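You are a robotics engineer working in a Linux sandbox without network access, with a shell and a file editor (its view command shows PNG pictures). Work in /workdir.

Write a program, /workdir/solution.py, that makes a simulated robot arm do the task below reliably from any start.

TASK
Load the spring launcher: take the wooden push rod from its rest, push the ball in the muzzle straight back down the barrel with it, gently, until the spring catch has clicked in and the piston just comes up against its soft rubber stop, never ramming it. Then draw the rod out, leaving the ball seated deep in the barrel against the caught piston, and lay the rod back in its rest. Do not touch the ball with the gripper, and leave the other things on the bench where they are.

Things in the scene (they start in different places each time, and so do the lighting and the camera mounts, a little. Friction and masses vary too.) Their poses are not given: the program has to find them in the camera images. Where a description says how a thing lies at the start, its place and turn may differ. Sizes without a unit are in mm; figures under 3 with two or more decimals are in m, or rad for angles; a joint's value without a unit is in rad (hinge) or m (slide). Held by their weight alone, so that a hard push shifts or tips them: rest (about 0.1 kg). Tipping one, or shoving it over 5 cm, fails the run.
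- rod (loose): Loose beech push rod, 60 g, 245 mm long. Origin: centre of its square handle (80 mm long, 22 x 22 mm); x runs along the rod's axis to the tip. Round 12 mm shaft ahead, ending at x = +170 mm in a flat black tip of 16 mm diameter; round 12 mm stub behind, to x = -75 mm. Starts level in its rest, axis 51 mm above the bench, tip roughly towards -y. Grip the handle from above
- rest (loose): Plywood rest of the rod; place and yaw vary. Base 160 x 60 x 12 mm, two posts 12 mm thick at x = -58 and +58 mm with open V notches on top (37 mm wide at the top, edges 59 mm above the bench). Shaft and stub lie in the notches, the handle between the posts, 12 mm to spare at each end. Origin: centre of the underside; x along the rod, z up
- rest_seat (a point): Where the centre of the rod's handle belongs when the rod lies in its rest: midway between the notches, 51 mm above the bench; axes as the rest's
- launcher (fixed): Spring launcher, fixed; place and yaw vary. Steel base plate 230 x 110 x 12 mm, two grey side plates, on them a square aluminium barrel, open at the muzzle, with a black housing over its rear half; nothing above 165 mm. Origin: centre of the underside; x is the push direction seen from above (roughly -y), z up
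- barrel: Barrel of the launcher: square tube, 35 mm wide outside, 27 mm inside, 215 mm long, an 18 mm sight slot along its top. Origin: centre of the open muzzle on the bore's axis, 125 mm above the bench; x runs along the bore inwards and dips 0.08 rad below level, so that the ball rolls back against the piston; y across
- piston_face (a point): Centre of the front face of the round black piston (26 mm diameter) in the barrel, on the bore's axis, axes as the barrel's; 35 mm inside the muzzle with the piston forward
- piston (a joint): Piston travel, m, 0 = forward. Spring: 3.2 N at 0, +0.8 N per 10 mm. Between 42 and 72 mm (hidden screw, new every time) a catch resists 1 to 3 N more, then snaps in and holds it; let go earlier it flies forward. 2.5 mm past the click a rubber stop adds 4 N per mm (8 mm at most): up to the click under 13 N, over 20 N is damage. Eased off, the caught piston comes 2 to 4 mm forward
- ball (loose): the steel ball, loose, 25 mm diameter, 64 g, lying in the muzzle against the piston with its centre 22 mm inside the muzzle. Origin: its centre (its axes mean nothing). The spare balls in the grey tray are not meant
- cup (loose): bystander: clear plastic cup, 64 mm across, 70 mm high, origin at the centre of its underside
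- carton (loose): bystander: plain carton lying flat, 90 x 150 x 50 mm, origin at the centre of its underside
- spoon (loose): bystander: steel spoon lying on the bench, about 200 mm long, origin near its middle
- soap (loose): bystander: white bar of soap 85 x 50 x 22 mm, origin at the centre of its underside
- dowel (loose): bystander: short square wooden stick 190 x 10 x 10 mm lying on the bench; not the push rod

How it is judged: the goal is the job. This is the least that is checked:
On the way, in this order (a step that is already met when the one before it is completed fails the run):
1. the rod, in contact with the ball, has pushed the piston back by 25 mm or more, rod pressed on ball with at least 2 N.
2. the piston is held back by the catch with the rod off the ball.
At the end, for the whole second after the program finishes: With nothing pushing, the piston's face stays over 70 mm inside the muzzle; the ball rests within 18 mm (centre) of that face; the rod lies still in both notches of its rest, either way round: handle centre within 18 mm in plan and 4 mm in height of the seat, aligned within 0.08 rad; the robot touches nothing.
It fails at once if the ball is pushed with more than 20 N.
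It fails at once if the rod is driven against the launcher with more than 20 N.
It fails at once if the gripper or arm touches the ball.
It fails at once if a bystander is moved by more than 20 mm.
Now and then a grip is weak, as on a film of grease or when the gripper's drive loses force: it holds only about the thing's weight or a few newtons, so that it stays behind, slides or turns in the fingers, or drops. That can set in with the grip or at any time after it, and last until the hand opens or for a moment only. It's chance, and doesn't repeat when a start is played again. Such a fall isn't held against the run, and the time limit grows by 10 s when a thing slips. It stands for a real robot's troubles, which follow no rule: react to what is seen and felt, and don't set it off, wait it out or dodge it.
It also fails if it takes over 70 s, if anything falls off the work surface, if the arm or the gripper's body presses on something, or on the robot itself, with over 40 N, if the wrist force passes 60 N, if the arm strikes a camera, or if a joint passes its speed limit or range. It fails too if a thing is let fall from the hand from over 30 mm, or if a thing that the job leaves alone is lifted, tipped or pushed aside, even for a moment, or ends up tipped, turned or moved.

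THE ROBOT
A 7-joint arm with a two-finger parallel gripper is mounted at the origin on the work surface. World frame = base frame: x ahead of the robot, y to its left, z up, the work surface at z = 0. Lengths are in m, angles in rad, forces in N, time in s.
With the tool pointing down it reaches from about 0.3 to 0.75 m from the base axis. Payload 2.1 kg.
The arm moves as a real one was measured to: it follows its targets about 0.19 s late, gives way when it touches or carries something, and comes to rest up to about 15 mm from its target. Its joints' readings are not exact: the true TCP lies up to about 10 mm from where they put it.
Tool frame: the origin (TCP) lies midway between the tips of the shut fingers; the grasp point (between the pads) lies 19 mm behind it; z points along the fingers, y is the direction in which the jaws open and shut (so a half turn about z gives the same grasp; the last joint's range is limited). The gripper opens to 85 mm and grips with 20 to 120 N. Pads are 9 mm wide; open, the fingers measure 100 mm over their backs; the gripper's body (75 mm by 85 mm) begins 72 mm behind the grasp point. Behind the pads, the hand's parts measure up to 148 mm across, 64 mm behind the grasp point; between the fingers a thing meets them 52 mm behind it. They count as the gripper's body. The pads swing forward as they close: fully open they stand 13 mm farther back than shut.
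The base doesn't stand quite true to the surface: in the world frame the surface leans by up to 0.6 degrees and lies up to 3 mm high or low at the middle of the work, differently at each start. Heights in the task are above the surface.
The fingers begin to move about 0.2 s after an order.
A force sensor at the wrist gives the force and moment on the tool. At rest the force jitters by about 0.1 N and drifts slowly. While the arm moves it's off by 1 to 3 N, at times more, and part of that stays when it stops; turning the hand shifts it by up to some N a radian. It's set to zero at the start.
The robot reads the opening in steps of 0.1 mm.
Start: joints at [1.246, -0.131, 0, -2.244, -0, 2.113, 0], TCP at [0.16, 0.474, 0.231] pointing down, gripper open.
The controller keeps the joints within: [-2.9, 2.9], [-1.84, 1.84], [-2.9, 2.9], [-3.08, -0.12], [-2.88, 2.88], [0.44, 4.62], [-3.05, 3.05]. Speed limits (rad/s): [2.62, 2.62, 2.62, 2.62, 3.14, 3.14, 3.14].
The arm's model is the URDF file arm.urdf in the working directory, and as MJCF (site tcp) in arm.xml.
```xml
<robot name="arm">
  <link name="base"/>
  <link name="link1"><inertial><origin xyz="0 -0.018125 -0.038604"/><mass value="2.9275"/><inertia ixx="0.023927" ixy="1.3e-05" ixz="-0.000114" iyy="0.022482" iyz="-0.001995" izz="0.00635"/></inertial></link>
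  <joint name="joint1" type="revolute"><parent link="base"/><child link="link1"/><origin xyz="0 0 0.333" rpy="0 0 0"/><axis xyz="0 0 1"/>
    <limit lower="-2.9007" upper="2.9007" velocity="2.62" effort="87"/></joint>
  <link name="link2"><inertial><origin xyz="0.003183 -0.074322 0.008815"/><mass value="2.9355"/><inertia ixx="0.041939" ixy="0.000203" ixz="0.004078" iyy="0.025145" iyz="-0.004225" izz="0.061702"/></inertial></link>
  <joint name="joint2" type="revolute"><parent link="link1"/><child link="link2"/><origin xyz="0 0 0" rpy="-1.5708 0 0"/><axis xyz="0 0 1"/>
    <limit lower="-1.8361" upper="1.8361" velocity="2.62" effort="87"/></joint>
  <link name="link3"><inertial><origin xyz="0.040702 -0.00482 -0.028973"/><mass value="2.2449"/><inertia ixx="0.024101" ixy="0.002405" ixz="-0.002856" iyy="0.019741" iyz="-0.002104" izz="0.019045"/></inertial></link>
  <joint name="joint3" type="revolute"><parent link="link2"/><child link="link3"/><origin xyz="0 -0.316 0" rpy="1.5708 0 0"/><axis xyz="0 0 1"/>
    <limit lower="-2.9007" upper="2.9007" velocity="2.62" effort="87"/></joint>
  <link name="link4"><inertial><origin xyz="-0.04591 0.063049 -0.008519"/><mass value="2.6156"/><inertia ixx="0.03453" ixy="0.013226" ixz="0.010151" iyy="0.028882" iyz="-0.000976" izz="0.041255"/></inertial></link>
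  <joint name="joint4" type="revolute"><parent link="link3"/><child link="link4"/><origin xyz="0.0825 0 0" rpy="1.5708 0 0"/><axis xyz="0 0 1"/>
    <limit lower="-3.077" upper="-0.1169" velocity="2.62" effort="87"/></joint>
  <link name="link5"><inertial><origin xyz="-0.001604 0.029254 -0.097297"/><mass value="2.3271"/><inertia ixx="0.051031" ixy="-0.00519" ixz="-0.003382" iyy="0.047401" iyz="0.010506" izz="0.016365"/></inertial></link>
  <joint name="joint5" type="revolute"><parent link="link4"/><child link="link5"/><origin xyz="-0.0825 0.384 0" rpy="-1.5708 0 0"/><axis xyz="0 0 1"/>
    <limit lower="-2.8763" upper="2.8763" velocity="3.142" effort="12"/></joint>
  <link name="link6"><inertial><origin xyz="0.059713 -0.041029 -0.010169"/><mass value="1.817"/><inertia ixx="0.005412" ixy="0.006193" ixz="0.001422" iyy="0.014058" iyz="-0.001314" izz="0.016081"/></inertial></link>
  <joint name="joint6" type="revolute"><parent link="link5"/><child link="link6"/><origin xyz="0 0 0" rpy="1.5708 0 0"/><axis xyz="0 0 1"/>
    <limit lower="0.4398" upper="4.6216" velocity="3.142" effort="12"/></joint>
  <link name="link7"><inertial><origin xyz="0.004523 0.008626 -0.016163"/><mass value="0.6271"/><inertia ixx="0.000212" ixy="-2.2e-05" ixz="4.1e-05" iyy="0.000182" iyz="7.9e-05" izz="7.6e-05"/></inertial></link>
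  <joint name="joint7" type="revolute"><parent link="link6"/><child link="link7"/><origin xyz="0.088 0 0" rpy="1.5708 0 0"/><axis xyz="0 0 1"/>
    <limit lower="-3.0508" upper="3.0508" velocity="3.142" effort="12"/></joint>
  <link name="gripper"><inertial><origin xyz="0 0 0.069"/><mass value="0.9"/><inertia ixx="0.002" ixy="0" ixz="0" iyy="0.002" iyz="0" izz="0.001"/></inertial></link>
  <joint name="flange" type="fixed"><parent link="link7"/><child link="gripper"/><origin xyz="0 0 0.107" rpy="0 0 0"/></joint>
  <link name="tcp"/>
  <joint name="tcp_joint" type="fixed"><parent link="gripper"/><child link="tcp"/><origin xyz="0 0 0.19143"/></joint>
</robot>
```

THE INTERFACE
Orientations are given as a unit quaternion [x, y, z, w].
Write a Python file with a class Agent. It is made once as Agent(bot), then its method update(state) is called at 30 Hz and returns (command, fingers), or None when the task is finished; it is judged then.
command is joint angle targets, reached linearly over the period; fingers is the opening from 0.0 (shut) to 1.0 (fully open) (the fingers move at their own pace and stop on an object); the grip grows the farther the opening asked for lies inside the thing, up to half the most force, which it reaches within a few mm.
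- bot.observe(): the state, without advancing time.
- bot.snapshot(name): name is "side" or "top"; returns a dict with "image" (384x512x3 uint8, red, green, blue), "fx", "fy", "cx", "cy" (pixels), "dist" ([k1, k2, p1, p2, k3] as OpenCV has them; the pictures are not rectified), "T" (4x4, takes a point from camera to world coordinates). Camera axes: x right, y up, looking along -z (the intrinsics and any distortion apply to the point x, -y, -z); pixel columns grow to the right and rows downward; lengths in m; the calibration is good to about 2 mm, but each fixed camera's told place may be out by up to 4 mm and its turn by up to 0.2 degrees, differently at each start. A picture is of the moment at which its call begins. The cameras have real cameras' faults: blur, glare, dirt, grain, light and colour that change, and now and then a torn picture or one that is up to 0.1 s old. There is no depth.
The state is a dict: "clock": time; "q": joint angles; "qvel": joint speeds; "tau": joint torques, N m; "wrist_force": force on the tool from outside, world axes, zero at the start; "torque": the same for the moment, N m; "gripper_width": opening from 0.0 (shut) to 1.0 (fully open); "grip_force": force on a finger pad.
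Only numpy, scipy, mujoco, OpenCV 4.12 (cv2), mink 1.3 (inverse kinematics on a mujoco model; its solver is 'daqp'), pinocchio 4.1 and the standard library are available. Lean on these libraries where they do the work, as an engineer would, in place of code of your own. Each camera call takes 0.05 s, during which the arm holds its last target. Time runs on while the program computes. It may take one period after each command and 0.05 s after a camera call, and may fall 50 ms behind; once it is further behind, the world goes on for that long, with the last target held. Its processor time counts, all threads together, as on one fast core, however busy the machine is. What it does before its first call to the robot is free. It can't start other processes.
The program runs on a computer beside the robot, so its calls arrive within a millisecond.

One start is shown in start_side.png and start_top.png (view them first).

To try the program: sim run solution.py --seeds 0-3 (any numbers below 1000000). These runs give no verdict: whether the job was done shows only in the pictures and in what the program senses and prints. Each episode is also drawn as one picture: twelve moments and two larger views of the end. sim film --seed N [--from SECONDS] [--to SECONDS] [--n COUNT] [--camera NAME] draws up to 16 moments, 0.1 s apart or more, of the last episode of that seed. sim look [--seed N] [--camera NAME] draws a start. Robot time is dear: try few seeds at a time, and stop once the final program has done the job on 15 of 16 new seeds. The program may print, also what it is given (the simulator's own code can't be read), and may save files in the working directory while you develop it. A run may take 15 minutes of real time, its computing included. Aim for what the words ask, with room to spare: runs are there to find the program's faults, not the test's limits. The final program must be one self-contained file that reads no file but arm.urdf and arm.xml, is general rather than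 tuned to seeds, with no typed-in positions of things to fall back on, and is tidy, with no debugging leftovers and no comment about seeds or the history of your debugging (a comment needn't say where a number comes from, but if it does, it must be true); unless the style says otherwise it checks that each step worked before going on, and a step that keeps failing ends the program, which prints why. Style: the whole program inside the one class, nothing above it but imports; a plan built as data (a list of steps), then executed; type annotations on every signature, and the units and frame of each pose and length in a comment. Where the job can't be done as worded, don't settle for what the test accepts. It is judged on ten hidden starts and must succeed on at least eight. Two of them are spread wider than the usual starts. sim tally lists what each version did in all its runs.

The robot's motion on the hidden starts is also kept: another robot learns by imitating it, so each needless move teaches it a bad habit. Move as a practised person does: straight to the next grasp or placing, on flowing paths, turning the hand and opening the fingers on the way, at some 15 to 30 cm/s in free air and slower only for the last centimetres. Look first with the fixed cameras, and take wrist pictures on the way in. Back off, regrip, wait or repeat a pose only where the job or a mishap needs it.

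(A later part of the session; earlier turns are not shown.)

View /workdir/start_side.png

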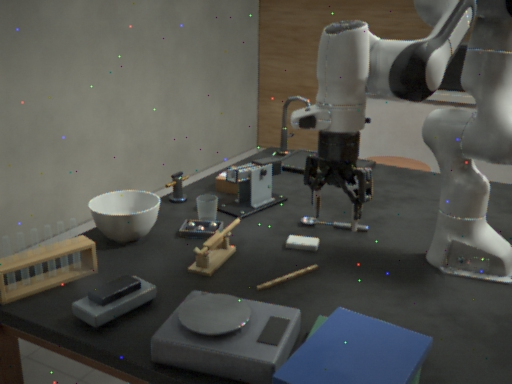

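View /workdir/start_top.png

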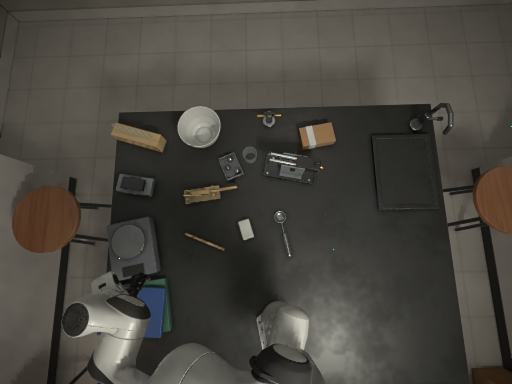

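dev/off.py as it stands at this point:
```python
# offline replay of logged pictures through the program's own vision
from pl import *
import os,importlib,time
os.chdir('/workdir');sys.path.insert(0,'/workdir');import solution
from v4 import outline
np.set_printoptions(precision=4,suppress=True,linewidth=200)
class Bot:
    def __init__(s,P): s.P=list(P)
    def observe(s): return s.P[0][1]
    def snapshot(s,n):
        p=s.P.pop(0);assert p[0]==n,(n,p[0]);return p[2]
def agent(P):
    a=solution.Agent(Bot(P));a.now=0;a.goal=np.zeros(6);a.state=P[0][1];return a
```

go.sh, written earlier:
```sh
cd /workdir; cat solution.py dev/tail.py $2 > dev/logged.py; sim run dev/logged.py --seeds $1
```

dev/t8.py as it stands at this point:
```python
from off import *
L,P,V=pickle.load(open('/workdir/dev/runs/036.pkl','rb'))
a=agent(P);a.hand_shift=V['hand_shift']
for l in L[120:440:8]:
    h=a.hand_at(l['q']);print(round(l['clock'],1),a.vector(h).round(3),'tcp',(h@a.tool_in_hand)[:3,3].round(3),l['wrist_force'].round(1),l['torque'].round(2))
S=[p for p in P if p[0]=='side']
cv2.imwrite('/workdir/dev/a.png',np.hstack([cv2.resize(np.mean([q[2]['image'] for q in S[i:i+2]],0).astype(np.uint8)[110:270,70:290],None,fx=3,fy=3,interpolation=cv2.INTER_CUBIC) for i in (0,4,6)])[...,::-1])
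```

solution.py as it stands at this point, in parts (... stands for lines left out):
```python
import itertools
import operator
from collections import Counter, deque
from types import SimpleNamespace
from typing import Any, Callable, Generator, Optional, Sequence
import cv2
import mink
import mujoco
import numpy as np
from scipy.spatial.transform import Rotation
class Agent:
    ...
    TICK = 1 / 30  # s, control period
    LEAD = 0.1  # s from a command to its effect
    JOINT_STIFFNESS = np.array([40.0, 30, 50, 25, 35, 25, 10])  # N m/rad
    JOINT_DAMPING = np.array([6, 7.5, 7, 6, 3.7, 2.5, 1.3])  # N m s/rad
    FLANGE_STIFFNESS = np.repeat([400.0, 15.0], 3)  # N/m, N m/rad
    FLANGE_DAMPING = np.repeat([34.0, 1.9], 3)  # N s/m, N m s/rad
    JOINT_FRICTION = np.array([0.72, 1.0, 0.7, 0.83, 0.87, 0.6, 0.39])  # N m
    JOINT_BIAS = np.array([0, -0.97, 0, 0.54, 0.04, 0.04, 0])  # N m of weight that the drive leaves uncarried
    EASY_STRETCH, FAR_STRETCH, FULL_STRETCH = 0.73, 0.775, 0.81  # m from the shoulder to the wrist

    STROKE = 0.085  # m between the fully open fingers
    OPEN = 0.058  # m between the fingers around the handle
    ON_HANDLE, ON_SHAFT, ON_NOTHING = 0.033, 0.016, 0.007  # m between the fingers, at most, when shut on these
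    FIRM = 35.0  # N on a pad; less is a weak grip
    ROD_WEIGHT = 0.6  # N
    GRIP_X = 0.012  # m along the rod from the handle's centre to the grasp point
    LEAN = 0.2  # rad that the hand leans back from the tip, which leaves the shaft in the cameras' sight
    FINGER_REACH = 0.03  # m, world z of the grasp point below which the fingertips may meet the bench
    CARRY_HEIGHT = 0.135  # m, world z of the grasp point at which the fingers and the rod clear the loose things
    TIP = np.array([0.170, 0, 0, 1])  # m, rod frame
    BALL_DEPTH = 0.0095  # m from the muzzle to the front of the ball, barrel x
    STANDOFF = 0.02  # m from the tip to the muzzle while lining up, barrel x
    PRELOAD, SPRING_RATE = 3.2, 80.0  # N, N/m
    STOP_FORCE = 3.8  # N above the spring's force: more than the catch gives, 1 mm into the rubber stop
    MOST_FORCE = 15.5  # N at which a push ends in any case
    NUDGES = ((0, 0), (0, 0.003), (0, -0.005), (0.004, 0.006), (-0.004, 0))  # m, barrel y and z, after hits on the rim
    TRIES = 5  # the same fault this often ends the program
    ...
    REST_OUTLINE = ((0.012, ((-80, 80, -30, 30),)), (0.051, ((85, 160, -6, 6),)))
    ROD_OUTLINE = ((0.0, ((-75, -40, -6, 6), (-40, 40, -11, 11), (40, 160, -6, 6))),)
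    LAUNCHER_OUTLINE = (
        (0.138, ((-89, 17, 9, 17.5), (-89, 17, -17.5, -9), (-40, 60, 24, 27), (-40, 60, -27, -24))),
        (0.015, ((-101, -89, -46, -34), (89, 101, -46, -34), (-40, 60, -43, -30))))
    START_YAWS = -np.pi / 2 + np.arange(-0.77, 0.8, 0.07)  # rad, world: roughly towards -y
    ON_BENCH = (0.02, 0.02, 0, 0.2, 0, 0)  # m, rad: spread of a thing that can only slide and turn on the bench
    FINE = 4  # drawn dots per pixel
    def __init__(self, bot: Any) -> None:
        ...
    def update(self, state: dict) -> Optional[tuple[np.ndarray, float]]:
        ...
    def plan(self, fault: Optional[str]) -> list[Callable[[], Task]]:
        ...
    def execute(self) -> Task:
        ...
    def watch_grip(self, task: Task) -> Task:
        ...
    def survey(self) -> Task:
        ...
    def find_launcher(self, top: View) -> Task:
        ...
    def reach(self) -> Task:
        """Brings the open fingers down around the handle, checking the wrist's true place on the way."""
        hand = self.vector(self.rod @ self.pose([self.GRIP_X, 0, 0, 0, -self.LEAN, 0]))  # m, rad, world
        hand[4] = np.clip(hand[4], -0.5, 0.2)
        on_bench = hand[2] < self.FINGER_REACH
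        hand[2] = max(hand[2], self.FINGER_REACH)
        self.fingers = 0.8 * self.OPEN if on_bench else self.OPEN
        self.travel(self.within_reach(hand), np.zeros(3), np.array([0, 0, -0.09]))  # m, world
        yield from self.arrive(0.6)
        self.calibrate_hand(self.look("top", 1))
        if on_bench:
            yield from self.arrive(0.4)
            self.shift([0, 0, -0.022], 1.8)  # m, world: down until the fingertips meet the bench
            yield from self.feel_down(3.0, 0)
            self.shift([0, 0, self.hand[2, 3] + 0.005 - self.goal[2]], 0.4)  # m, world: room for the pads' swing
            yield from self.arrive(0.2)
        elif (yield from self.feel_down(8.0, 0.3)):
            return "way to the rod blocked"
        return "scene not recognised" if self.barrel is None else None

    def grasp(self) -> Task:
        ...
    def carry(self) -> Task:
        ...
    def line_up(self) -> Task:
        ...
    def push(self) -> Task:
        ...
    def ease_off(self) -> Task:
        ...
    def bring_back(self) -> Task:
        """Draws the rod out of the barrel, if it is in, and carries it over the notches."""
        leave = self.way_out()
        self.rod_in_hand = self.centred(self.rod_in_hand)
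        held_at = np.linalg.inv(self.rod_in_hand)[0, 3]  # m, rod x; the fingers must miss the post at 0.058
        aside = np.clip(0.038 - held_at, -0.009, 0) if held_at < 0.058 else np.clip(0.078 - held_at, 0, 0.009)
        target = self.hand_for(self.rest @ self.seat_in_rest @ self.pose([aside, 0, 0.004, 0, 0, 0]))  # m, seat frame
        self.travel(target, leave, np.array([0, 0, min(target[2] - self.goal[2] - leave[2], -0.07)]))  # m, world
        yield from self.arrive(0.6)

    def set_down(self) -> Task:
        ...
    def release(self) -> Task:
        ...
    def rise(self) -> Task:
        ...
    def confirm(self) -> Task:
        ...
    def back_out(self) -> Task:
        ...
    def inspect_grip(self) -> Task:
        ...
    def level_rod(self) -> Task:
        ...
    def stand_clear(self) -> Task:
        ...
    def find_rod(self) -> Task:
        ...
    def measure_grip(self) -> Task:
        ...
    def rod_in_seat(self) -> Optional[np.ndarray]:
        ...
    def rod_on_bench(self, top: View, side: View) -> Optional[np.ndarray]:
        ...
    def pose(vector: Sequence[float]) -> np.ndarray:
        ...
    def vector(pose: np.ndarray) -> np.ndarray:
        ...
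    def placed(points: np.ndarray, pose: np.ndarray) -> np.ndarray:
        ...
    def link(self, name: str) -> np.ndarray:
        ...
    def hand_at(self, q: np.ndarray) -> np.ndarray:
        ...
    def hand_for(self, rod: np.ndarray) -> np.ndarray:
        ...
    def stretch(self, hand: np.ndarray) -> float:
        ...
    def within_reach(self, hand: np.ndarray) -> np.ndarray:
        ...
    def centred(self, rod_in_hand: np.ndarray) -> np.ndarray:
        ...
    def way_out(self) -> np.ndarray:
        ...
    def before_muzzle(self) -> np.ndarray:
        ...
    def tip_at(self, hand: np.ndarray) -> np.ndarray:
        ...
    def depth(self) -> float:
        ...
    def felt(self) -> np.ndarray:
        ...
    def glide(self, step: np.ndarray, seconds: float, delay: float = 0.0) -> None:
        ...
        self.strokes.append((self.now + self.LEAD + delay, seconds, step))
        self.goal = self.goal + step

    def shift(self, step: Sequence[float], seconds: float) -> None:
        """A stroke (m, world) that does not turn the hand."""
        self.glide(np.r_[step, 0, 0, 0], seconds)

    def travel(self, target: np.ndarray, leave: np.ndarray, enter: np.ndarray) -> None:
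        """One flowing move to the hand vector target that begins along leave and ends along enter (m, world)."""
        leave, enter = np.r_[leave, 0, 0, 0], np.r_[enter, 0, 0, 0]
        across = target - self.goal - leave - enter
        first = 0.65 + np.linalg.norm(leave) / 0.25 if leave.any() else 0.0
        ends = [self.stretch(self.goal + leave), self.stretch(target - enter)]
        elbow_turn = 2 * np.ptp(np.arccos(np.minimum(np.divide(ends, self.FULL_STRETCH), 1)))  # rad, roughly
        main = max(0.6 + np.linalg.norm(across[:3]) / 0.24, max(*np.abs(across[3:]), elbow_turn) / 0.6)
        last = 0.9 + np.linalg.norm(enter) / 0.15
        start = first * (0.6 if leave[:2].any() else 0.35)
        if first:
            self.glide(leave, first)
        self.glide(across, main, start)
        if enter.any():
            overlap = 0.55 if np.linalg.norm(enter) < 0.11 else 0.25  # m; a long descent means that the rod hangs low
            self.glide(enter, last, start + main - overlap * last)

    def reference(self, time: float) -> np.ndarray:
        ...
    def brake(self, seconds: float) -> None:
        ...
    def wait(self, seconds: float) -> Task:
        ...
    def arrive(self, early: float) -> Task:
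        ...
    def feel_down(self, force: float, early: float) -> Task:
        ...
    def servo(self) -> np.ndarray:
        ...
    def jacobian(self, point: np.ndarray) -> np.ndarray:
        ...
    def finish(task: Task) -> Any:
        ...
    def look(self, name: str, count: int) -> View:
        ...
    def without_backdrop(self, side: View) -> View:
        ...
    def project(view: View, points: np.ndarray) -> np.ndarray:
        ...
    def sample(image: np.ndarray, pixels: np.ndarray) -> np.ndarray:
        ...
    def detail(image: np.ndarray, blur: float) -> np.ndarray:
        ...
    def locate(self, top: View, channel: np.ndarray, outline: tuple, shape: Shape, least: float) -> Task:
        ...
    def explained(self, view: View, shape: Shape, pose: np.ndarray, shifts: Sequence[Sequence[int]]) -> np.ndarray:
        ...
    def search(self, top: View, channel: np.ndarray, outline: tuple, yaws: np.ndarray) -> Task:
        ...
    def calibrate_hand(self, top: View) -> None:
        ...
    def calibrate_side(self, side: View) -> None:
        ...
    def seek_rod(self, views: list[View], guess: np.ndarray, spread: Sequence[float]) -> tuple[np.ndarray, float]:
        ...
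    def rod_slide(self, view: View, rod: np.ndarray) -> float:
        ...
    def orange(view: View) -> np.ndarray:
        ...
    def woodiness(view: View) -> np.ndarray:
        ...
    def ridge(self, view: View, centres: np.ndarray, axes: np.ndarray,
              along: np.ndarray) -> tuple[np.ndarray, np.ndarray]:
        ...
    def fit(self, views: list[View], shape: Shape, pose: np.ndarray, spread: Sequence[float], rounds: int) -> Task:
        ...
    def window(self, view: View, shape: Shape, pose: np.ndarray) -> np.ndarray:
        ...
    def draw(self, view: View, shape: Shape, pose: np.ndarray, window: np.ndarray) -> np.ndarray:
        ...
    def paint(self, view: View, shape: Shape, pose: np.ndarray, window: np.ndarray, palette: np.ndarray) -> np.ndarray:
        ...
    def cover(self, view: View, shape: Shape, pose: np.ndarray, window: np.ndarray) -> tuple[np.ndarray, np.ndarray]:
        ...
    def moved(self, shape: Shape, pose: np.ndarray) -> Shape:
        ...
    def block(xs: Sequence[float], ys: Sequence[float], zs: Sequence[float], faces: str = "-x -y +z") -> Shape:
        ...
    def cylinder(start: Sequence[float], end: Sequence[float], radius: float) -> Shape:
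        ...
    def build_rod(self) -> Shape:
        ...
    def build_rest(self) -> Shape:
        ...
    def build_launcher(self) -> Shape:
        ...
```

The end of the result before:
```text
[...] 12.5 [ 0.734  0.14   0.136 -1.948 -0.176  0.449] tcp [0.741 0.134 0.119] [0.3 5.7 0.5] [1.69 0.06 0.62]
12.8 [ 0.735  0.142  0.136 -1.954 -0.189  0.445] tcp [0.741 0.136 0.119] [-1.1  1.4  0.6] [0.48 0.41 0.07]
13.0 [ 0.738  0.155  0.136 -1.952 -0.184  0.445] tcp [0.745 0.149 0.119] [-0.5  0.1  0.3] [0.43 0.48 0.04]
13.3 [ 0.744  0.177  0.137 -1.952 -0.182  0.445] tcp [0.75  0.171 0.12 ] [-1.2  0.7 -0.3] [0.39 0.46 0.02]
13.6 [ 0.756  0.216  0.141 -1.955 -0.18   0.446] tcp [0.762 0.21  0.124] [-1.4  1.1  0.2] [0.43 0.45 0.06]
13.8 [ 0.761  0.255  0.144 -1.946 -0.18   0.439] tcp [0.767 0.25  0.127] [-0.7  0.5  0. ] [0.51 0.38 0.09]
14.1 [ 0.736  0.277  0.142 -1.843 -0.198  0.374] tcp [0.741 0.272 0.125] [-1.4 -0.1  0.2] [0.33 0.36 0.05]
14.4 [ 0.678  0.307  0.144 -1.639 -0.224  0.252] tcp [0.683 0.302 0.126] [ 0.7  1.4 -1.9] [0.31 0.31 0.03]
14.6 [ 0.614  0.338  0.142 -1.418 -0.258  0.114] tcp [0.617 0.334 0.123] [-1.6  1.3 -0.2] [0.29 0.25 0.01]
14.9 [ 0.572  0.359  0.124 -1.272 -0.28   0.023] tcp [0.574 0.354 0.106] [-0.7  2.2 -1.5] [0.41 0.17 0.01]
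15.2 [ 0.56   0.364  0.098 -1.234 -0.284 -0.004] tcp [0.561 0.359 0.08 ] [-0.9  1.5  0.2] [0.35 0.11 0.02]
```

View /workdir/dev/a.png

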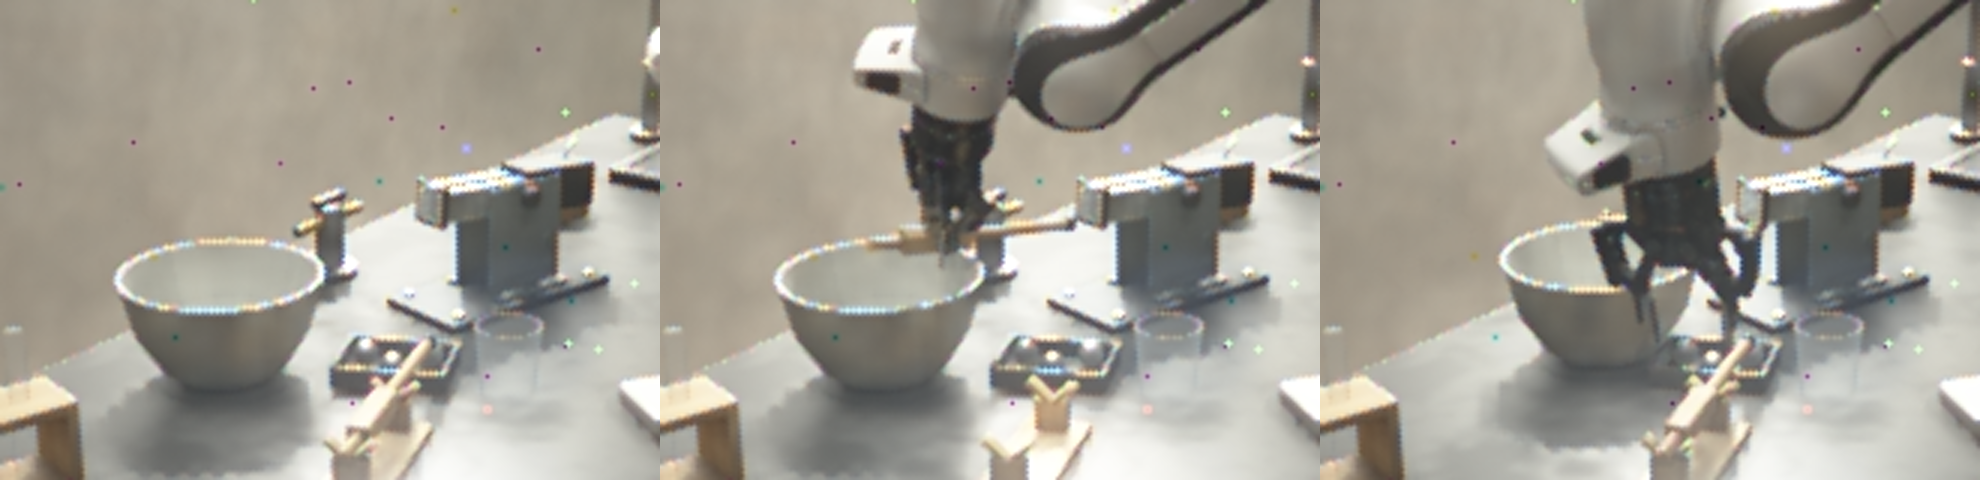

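```bash
cd /workdir/dev; cat > t9.py <<'E'
from off import *
from scipy.optimize import differential_evolution as de
th=np.linspace(0,2*np.pi,72,endpoint=False)
for k in (33,34,35,36,37,38,39,41,42):
    L,P,V=pickle.load(open('/workdir/dev/runs/%03d.pkl'%k,'rb'));a=agent(P);a.side_shift=V['side_shift']
    top=a.look('top',3);side=a.look('side',2);M=[]
    for v in(top,side):
        g=np.log(v.image.mean(2)+10);M.append(cv2.GaussianBlur(g,(0,0),.7)-cv2.GaussianBlur(g,(0,0),2.2))
    def f(p):
        X=np.c_[p[0]+p[3]*np.cos(th),p[1]+p[3]*np.sin(th),0*th+p[2]][None]
        return -sum(np.tanh(a.sample(m,a.project(v,X))/.1).mean() for v,m in zip((top,side),M))
    r=de(f,[(.72,.9),(.2,.42),(.08,.14),(.07,.11)],seed=0,tol=1e-4,popsize=30)
    print(k,r.x,round(r.fun,2),'launcher',a.vector(V['launcher'])[[0,1,3]].round(2))
E
python t9.py; grep -n -i -A3 'gripper' ../arm.xml | head -30
```

View /workdir/pics/part_5_31.png

```text
33 [0.7647 0.3352 0.1014 0.0911] -1.79 launcher [ 0.68 -0.04 -1.74]
34 [0.7641 0.3136 0.1065 0.0922] -1.23 launcher [ 0.64 -0.1  -1.59]
35 [0.778  0.2975 0.1033 0.0916] -1.85 launcher [ 0.66 -0.08 -1.4 ]
36 [0.7922 0.2953 0.1067 0.0915] -1.85 launcher [ 0.69 -0.03 -1.83]
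37 [0.7658 0.3396 0.1078 0.0907] -1.77 launcher [ 0.68 -0.13 -1.33]
38 [0.7917 0.3576 0.1002 0.0906] -1.68 launcher [ 0.54 -0.22 -1.71]
39 [0.7868 0.2861 0.1043 0.0911] -1.57 launcher [ 0.61 -0.1  -1.74]
41 [0.7754 0.3351 0.1033 0.0911] -1.32 launcher [ 0.61 -0.24 -1.78]
42 [0.7775 0.3127 0.1068 0.0914] -1.78 launcher [ 0.57 -0.18 -1.59]
25:                  <body name="gripper" pos="0 0 0.107" euler="0 0 0">
26-                    <inertial pos="0 0 0.069" mass="0.9" diaginertia="0.002 0.002 0.001"/>
27-                    <site name="tcp" pos="0 0 0.19143"/>
28-                  </body>
```

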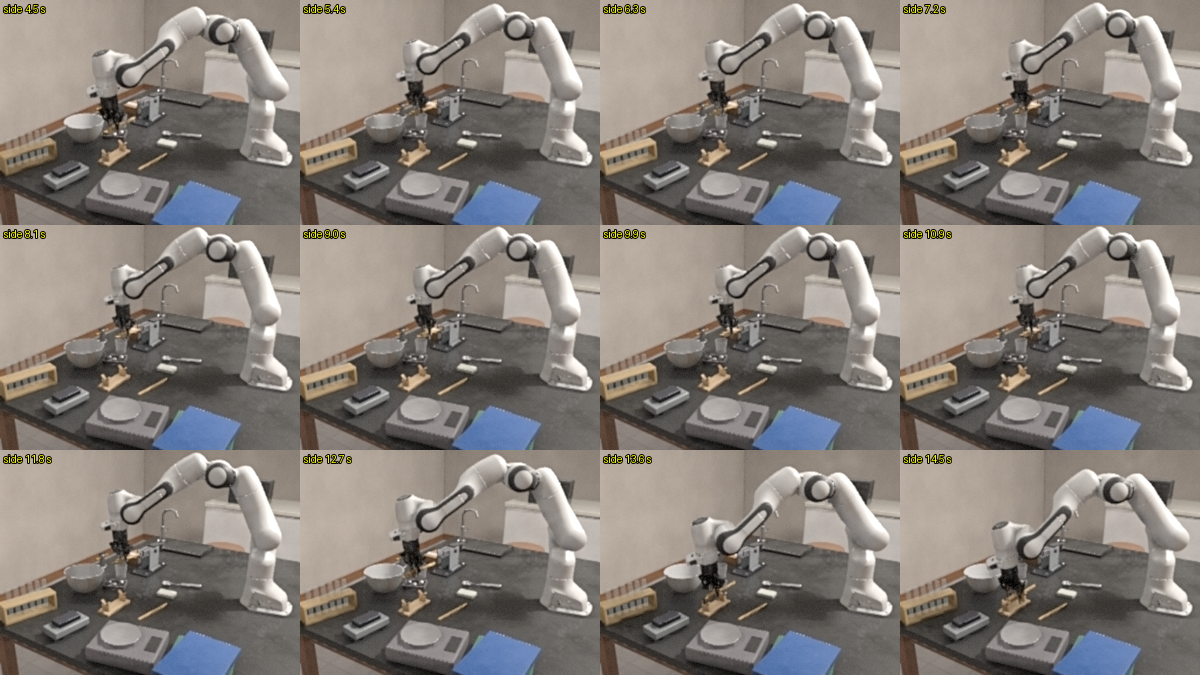

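```bash
cd /workdir && cp solution.py dev/v21.py && cat > dev/e16.py <<'E'
exec(open('dev/e1.py').read())
rep("    GRIP_X = 0.012  # m along the rod from the handle's centre to the grasp point\n",
    "    GRIP = (0.012, 0, 0.008)  # m, rod frame: the grasp point; the fingertips end flush with the handle's underside\n")
rep("self.pose([self.GRIP_X, 0, 0, 0, -self.LEAN, 0])","self.pose([*self.GRIP, 0, -self.LEAN, 0])")
rep("CARRY_HEIGHT = 0.135","CARRY_HEIGHT = 0.15")
rep('''        self.travel(target, leave, np.array([0, 0, min(target[2] - self.goal[2] - leave[2], -0.07)]))  # m, world
''','''        descent = max(self.goal[2] + leave[2] - target[2], 0.07)  # m, world z; a long one means that the rod hangs low
        self.travel(target, leave, np.array([0, 0, -descent]), 0.4 if descent < 0.11 else 0.25)
''')
rep('''enter: np.ndarray) -> None:
        """One flowing move to the hand vector target that begins along leave and ends along enter (m, world)."""''','''enter: np.ndarray, overlap: float = 0.55) -> None:
        """One flowing move to the hand vector target that begins along leave and ends along enter (m, world).

        overlap is the share of the last leg's time that it spends blending with the leg before it.
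        """''')
rep("            overlap = 0.55 if np.linalg.norm(enter) < 0.11 else 0.25  # m; a long descent means that the rod hangs low\n","")
save()
E
python dev/e16.py; awk 'length>120' solution.py; python - <<'E'
import cv2,numpy as np
cv2.imwrite('/workdir/dev/a.png',np.hstack([cv2.imread(f'/workdir/pics/film_55_{s}.png')[760:1060,100:500] for s in (29,30,31)]))
E
```

View /workdir/dev/a.png

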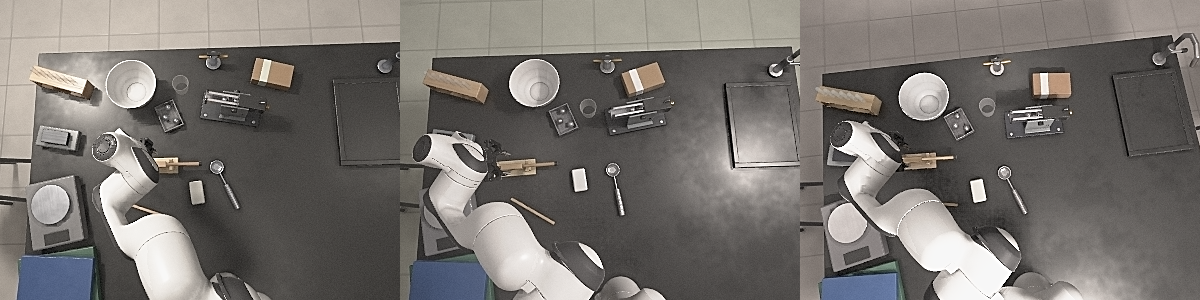

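```bash
cd /workdir && bash dev/go.sh 28-29; sim tally | tail -1; cd dev; python - <<'E'
from off import *
import itertools
from scipy.optimize import differential_evolution as de
for k in (43,44):
    L,P,V=pickle.load(open('/workdir/dev/runs/%03d.pkl'%k,'rb'));a=agent(P);a.hand_shift=V['hand_shift']
    c=(0.7647,0.3352) if abs(V['rest'][0,3]-.467)<.01 else (0.7922,0.2953)
    F=np.array(list(itertools.product((-.005,.005),(-.02,.02),(-.019,))));R=np.array([[-.075,0,-.006],[-.04,.011,-.011],[-.04,-.011,-.011],[.04,.011,-.011],[.04,-.011,-.011],[.17,0,-.008]]);best=(9,)
    for l in L:
        h=a.hand_at(l['q']);X=a.placed(F,h)
        if l['fing']==0: X=np.r_[X,a.placed(R,h@l['grip'])]
        m=np.linalg.norm(X[:,:2]-c,axis=1)<.11
        if m.any(): best=min(best,(X[m,2].min().round(4),round(l['clock'],1)))
    print(k,'lowest point over the bowl',best)
E
```

```text
seed 28: ran (18.59 s, 0.12 s of it while the program computed)
  peaks (forces smoothed over 0.04 s; joint_speed as a share of its limit): {'wrist_N': 13.73, 'joint_speed': 0.29}
  printed:
      0.0 locate [ 0.557  0.376 -1.236]
      1.4 locate [ 0.689 -0.029 -1.832]
      3.3 feel_down (False, np.float64(0.0634))
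      6.3 measure_grip (True, False, [-0.0125, -0.0029, -0.0048, -0.0008, 0.1991, -0.0001], 'hand', [-0.007, 0.003, 0.0], 'side', [1.1, -1.1])
      11.6 push touch 8.3 depth 84.0 force 13.1 side [-0.6 -0. ]
      12.5 ease_off force -0.8
      15.8 feel_down (True, np.float64(0.0585))
      seat [-0.0025  0.003   0.     -0.0144  0.      0.    ]
    17.3 s: the launcher is loaded and the rod is back in its rest.
    log 44
seed 29: ran (17.78 s, 0.12 s of it while the program computed)
  peaks (forces smoothed over 0.04 s; joint_speed as a share of its limit): {'wrist_N': 12.07, 'joint_speed': 0.38}
  printed:
      0.0 locate [ 0.467  0.248 -1.566]
      1.4 locate [ 0.682 -0.041 -1.744]
      3.2 feel_down (False, np.float64(0.0626))
    GRIP weak 3.65 42.8
    GRIP ends 3.68 59.0
      6.3 measure_grip (True, False, [-0.015, -0.004, -0.0046, 0.0019, 0.1993, 0.0004], 'hand', [-0.004, 0.0, 0.0], 'side', [1.0, 1.8])
      10.7 push touch 9.9 depth 62.9 force 10.9 side [0.2 0.4]
      11.6 ease_off force -1.4
      15.0 feel_down (True, np.float64(0.0586))
      seat [ 0.0015  0.0024  0.     -0.0261  0.      0.    ]
    16.5 s: the launcher is loaded and the rod is back in its rest.
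    log 43
seed 28 drawn, picture: /workdir/pics/film_79_28.png
seed 29 drawn, picture: /workdir/pics/film_79_29.png
2 run
The program as it stands hasn't run.
Traceback (most recent call last):
  File "<stdin>", line 1, in <module>
  File "/workdir/dev/off.py", line 5, in <module>
    from v4 import outline
ModuleNotFoundError: No module named 'v4'
```

```bash
cd /workdir; sim tally | tail -3; cd dev; cat > t10.py <<'E'
from off import *
import itertools
for k in (36,43,44):
    L,P,V=pickle.load(open('/workdir/dev/runs/%03d.pkl'%k,'rb'));a=agent(P);a.hand_shift=V['hand_shift']
    c=(0.7647,0.3352) if abs(V['rest'][0,3]-.467)<.01 else (0.7922,0.2953)
    F=np.array(list(itertools.product((-.005,.005),(-.02,.02),(-.019,))));R=np.array([[-.075,0,-.006],[-.04,.011,-.011],[-.04,-.011,-.011],[.04,.011,-.011],[.04,-.011,-.011],[.17,0,-.008]]);best=(9,)
    for l in L:
        h=a.hand_at(l['q']);X=a.placed(F,h)
        if l['fing']==0: X=np.r_[X,a.placed(R,h@l['grip'])]
        m=np.linalg.norm(X[:,:2]-c,axis=1)<.11
        if m.any(): best=min(best,(X[m,2].min().round(4),round(l['clock'],1)))
    print(k,'lowest point over the bowl',best)
E
python t10.py
```

```text
version 22, dev/logged.py: 2 runs, on seeds 104,106; peak wrist force 13 N, highest fall 0 mm, largest shift of a thing to be left alone 0 mm
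version 23, dev/logged.py: 2 runs, on seeds 28-29; peak wrist force 14 N, highest fall 0 mm, largest shift of a thing to be left alone 0 mm
The program as it stands hasn't run.
36 lowest point over the bowl (np.float64(0.1099), 6.0)
43 lowest point over the bowl (np.float64(0.1204), 6.0)
44 lowest point over the bowl (np.float64(0.1168), 8.4)
```

```bash
cd /workdir && md5sum solution.py && sim run solution.py --seeds 200-207 | grep -v -e drawn -e printed; sim tally | tail -1
```

```text
c64fe9e844ba6857cf8a757c9d19010a  solution.py
seed 200: ran (17.64 s, 0.11 s of it while the program computed)
  peaks (forces smoothed over 0.04 s; joint_speed as a share of its limit): {'wrist_N': 12.51, 'joint_speed': 0.23}
    16.3 s: the launcher is loaded and the rod is back in its rest.
seed 201: ran (17.63 s, 0.13 s of it while the program computed)
  peaks (forces smoothed over 0.04 s; joint_speed as a share of its limit): {'wrist_N': 13.15, 'joint_speed': 0.28}
    16.3 s: the launcher is loaded and the rod is back in its rest.
seed 202: ran (28.28 s, 0.13 s of it while the program computed)
  peaks (forces smoothed over 0.04 s; joint_speed as a share of its limit): {'wrist_N': 14.29, 'joint_speed': 0.4}
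    6.6 s, line_up: rod held askew
    27.0 s: the launcher is loaded and the rod is back in its rest.
seed 203: ran (19.32 s, 0.19 s of it while the program computed)
  peaks (forces smoothed over 0.04 s; joint_speed as a share of its limit): {'wrist_N': 12.63, 'joint_speed': 0.34}
    18.0 s: the launcher is loaded and the rod is back in its rest.
seed 204: ran (17.28 s, 0.12 s of it while the program computed)
  peaks (forces smoothed over 0.04 s; joint_speed as a share of its limit): {'wrist_N': 12.11, 'joint_speed': 0.21}
    16.0 s: the launcher is loaded and the rod is back in its rest.
seed 205: ran (17.97 s, 0.23 s of it while the program computed)
  peaks (forces smoothed over 0.04 s; joint_speed as a share of its limit): {'wrist_N': 11.71, 'joint_speed': 0.3}
    16.7 s: the launcher is loaded and the rod is back in its rest.
seed 206: ran (18.15 s, 0.15 s of it while the program computed)
  peaks (forces smoothed over 0.04 s; joint_speed as a share of its limit): {'wrist_N': 13.45, 'joint_speed': 0.27}
    16.9 s: the launcher is loaded and the rod is back in its rest.
seed 207: ran (18.39 s, 0.16 s of it while the program computed)
  peaks (forces smoothed over 0.04 s; joint_speed as a share of its limit): {'wrist_N': 12.72, 'joint_speed': 0.3}
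    17.1 s: the launcher is loaded and the rod is back in its rest.
8 run
version 24, solution.py as it stands: 8 runs, on seeds 200-207; peak wrist force 14 N, highest fall 0 mm, largest shift of a thing to be left alone 0 mm
```

```bash
cd /workdir && sim run solution.py --seeds 208-215 | grep -v -e drawn -e printed; sim tally | tail -1; sim film --seed 202 --from 3.4 --to 10.9 --n 16 --camera side
```

```text
seed 208: ran (18.48 s, 0.15 s of it while the program computed)
  peaks (forces smoothed over 0.04 s; joint_speed as a share of its limit): {'wrist_N': 13.61, 'joint_speed': 0.29}
    17.2 s: the launcher is loaded and the rod is back in its rest.
seed 209: ran (18.59 s, 0.12 s of it while the program computed)
  peaks (forces smoothed over 0.04 s; joint_speed as a share of its limit): {'wrist_N': 13.12, 'joint_speed': 0.31}
    17.3 s: the launcher is loaded and the rod is back in its rest.
seed 210: ran (17.41 s, 0.11 s of it while the program computed)
  peaks (forces smoothed over 0.04 s; joint_speed as a share of its limit): {'wrist_N': 12.7, 'joint_speed': 0.32}
    16.1 s: the launcher is loaded and the rod is back in its rest.
seed 211: ran (18.61 s, 0.11 s of it while the program computed)
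  peaks (forces smoothed over 0.04 s; joint_speed as a share of its limit): {'wrist_N': 12.93, 'joint_speed': 0.24}
    17.3 s: the launcher is loaded and the rod is back in its rest.
seed 212: ran (19.4 s, 0.1 s of it while the program computed)
  peaks (forces smoothed over 0.04 s; joint_speed as a share of its limit): {'wrist_N': 13.6, 'joint_speed': 0.41}
    18.1 s: the launcher is loaded and the rod is back in its rest.
seed 213: ran (16.9 s, 0.13 s of it while the program computed)
  peaks (forces smoothed over 0.04 s; joint_speed as a share of its limit): {'wrist_N': 12.07, 'joint_speed': 0.27}
    15.6 s: the launcher is loaded and the rod is back in its rest.
seed 214: ran (17.83 s, 0.13 s of it while the program computed)
  peaks (forces smoothed over 0.04 s; joint_speed as a share of its limit): {'wrist_N': 11.79, 'joint_speed': 0.24}
    16.5 s: the launcher is loaded and the rod is back in its rest.
seed 215: ran (17.56 s, 0.16 s of it while the program computed)
  peaks (forces smoothed over 0.04 s; joint_speed as a share of its limit): {'wrist_N': 13.55, 'joint_speed': 0.32}
    16.3 s: the launcher is loaded and the rod is back in its rest.
8 run
version 24, solution.py as it stands: 16 runs, on seeds 200-215; peak wrist force 14 N, highest fall 0 mm, largest shift of a thing to be left alone 0 mm
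picture: /workdir/pics/part_6_202.png
```

```bash
cd /workdir && python - <<'E'
import cv2,numpy as np,glob,ast
side=[];top=[]
for s in range(200,216):
    im=cv2.imread(glob.glob(f'pics/film_*_{s}.png')[0])
    a=cv2.resize(im[75:215,30:240],(300,200),interpolation=cv2.INTER_CUBIC);b=cv2.resize(im[825:1105,660:1080],(300,200),interpolation=cv2.INTER_AREA)
    t=np.hstack([a,b]);cv2.putText(t,f'{s} start | end',(4,16),0,.5,(0,255,255),1);side.append(t)
    t=cv2.resize(im[825:985,190:450],None,fx=1.8,fy=1.8,interpolation=cv2.INTER_CUBIC);cv2.putText(t,str(s),(4,16),0,.6,(0,255,255),2);top.append(t)
cv2.imwrite('dev/a.png',np.vstack([np.hstack(side[i:i+2]) for i in range(0,16,2)]))
cv2.imwrite('dev/b.png',np.vstack([np.hstack(top[i:i+4]) for i in range(0,16,4)]))
src=open('solution.py').read();t=ast.parse(src)
print([n.name for n in ast.walk(t) if isinstance(n,ast.FunctionDef) and (n.returns is None or any(a.annotation is None for a in n.args.args if a.arg!='self'))],max(map(len,src.split('\n'))),len(src.split('\n')))
import re
for n in set(re.findall(r'def (\w+)',src))|set(re.findall(r'\b[A-Z_]{3,}\b',src)):
    if len(re.findall(r'\b'+n+r'\b',src))<2: print('once',n)
E
md5sum solution.py; grep -n -i -e seed -e debug -e 'open(' solution.py
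```

View /workdir/dev/a.png

View /workdir/dev/b.png

View /workdir/pics/part_6_202.png

```text
[] 120 967
once FILLED
once __init__
once INTER_AREA
once BORDER_CONSTANT
once INTER_LINEAR
once BORDER_REPLICATE
c64fe9e844ba6857cf8a757c9d19010a  solution.py
```

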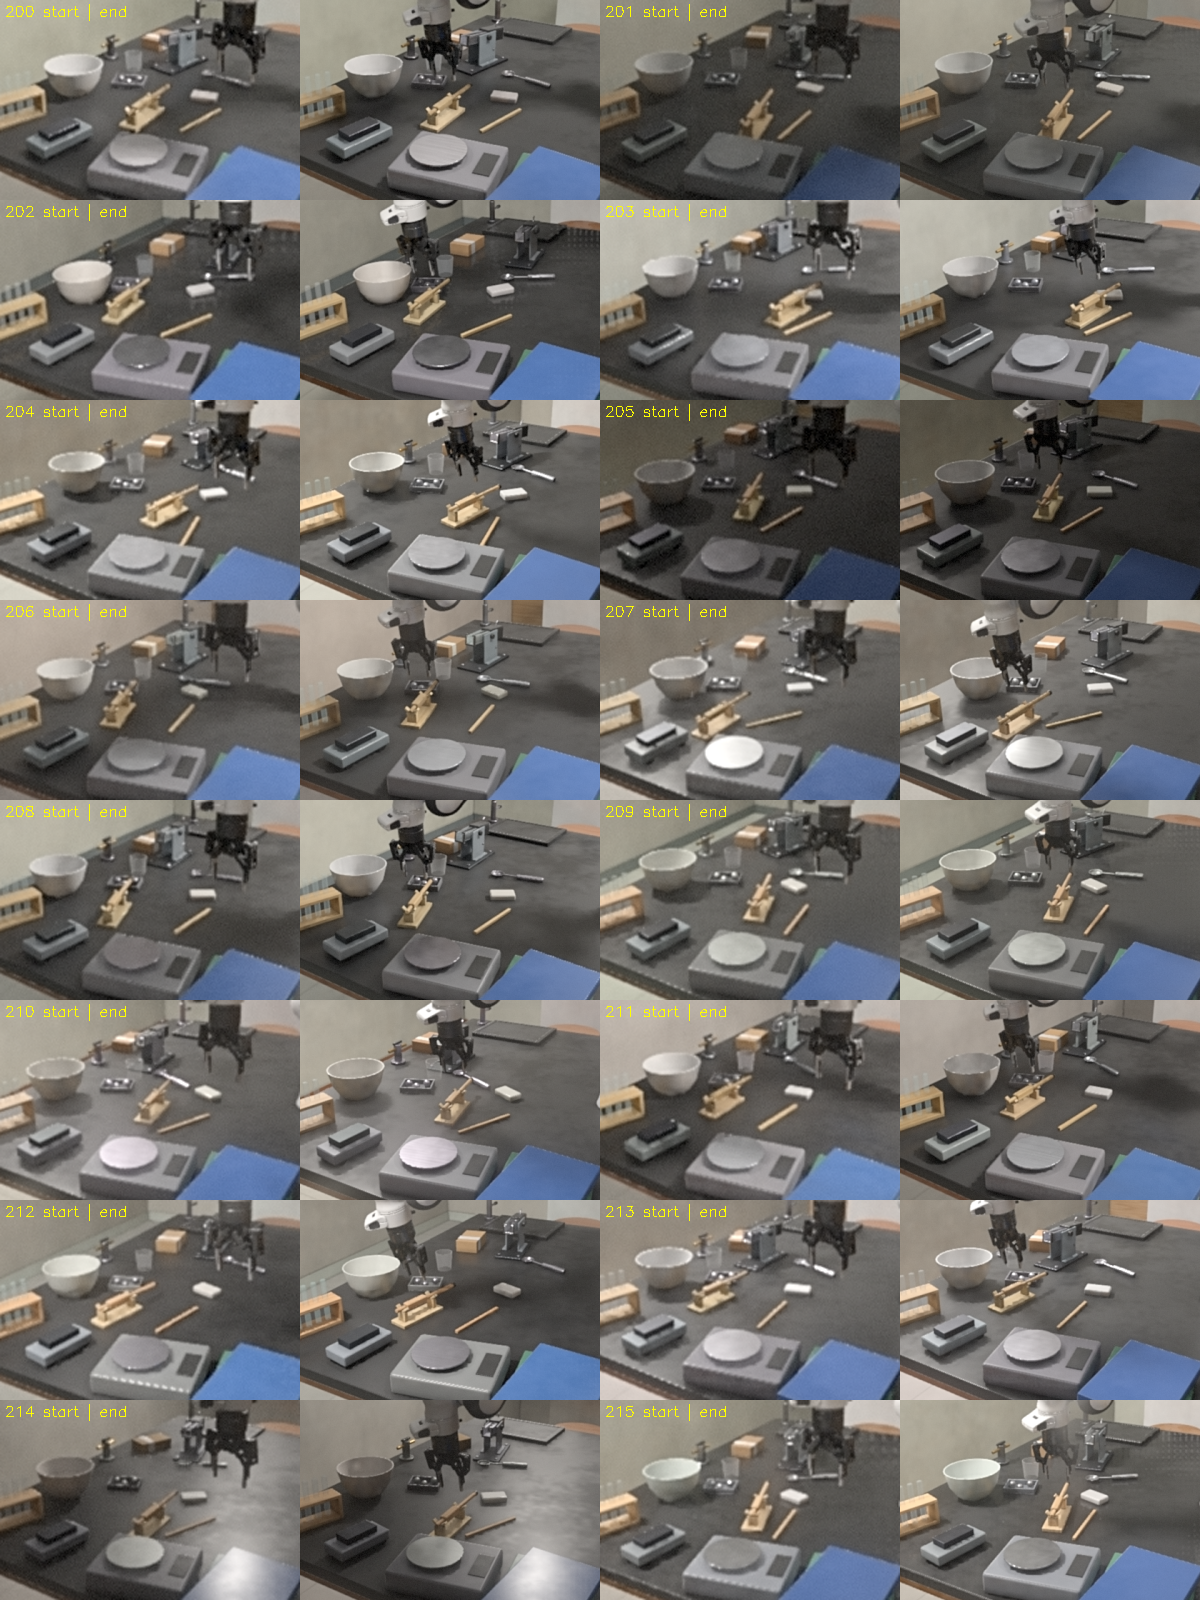

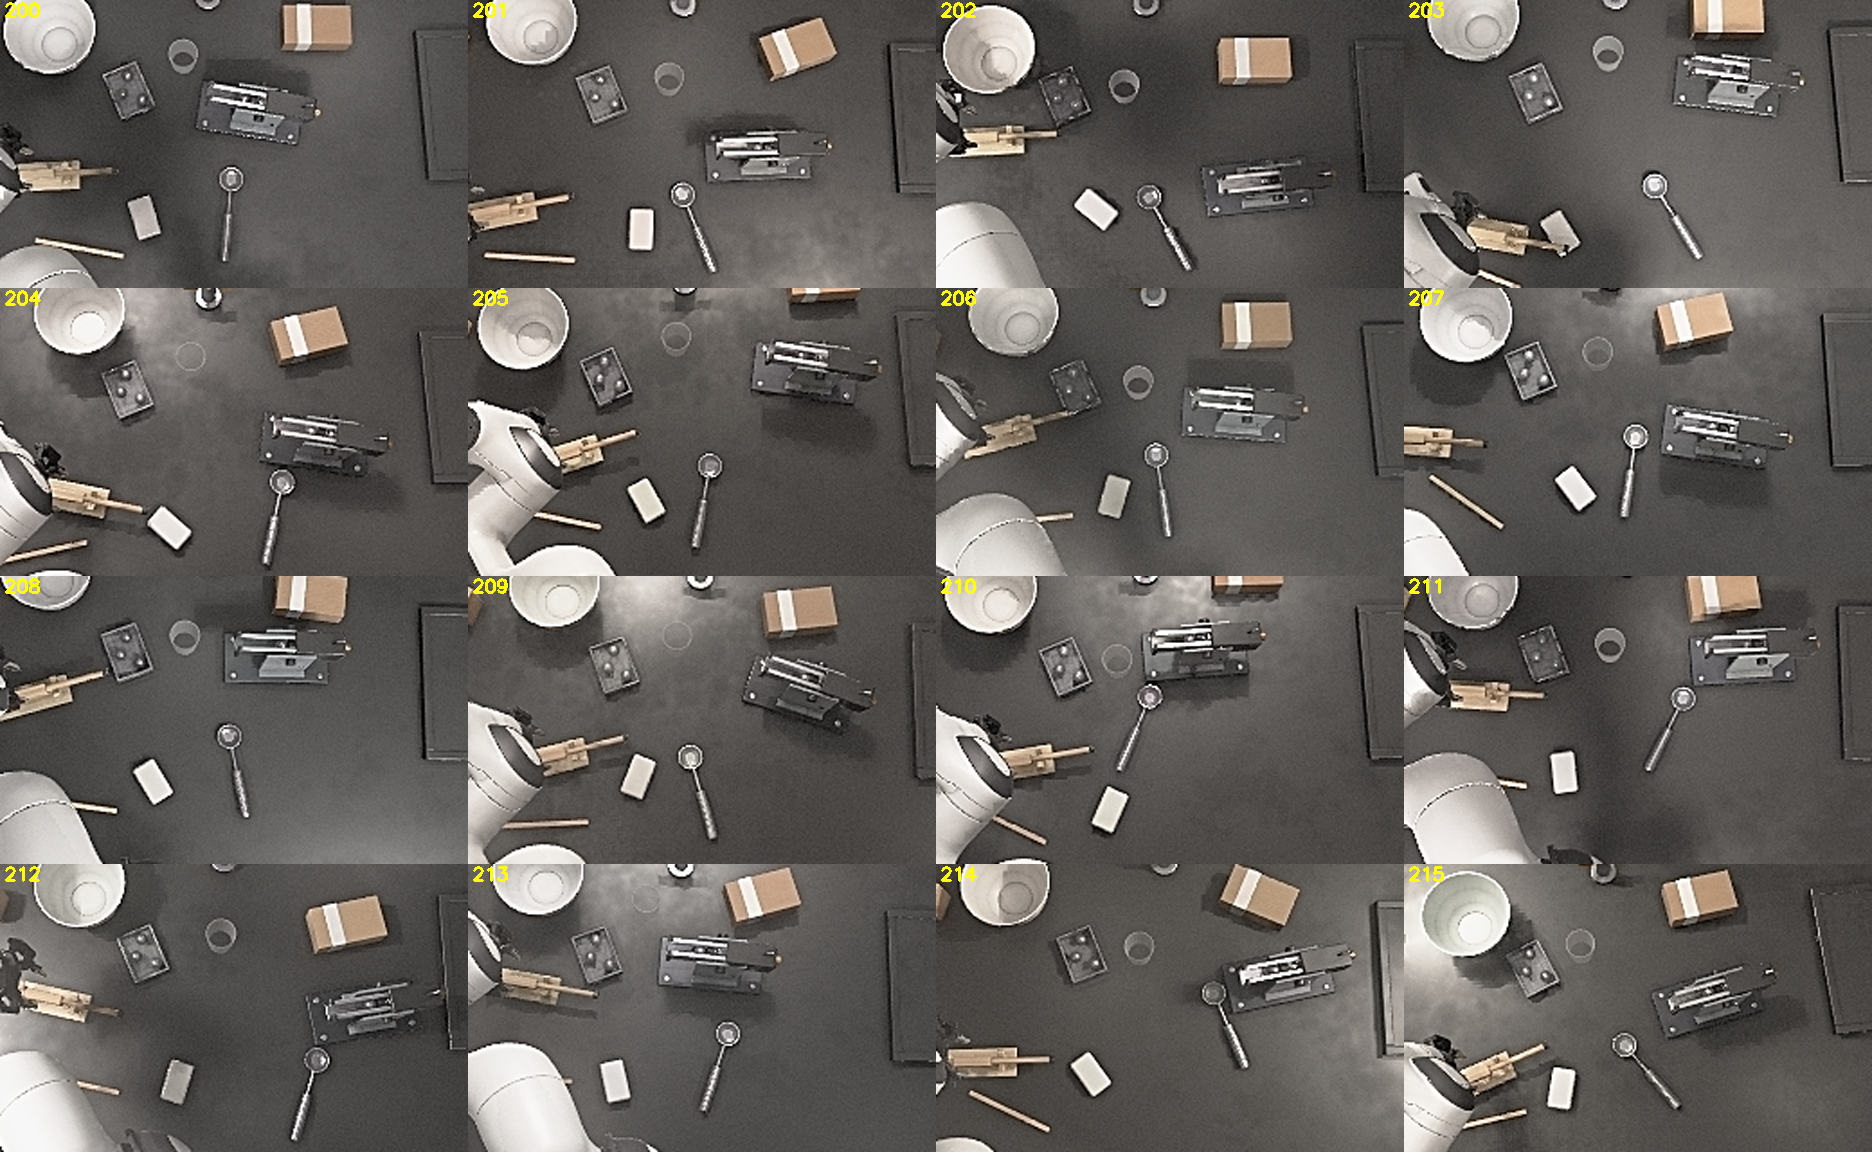

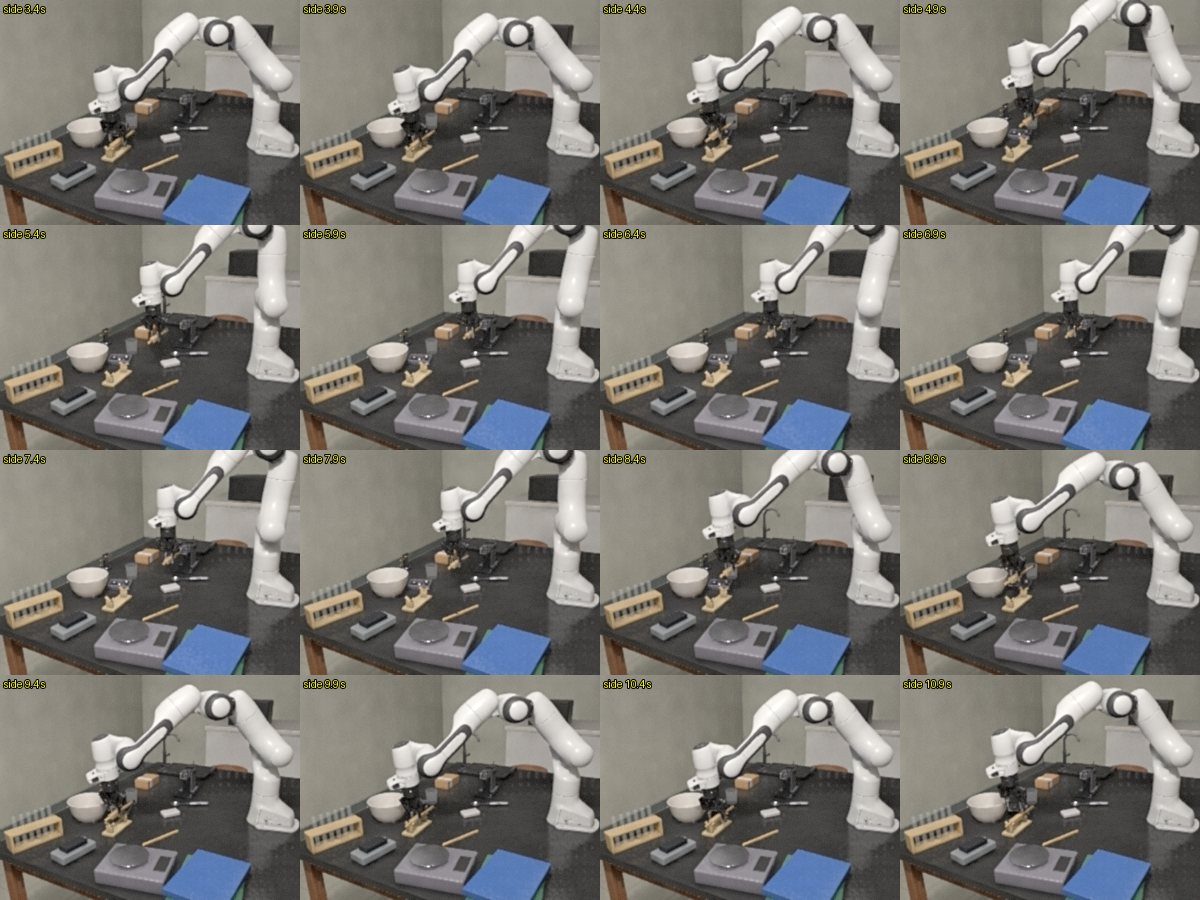

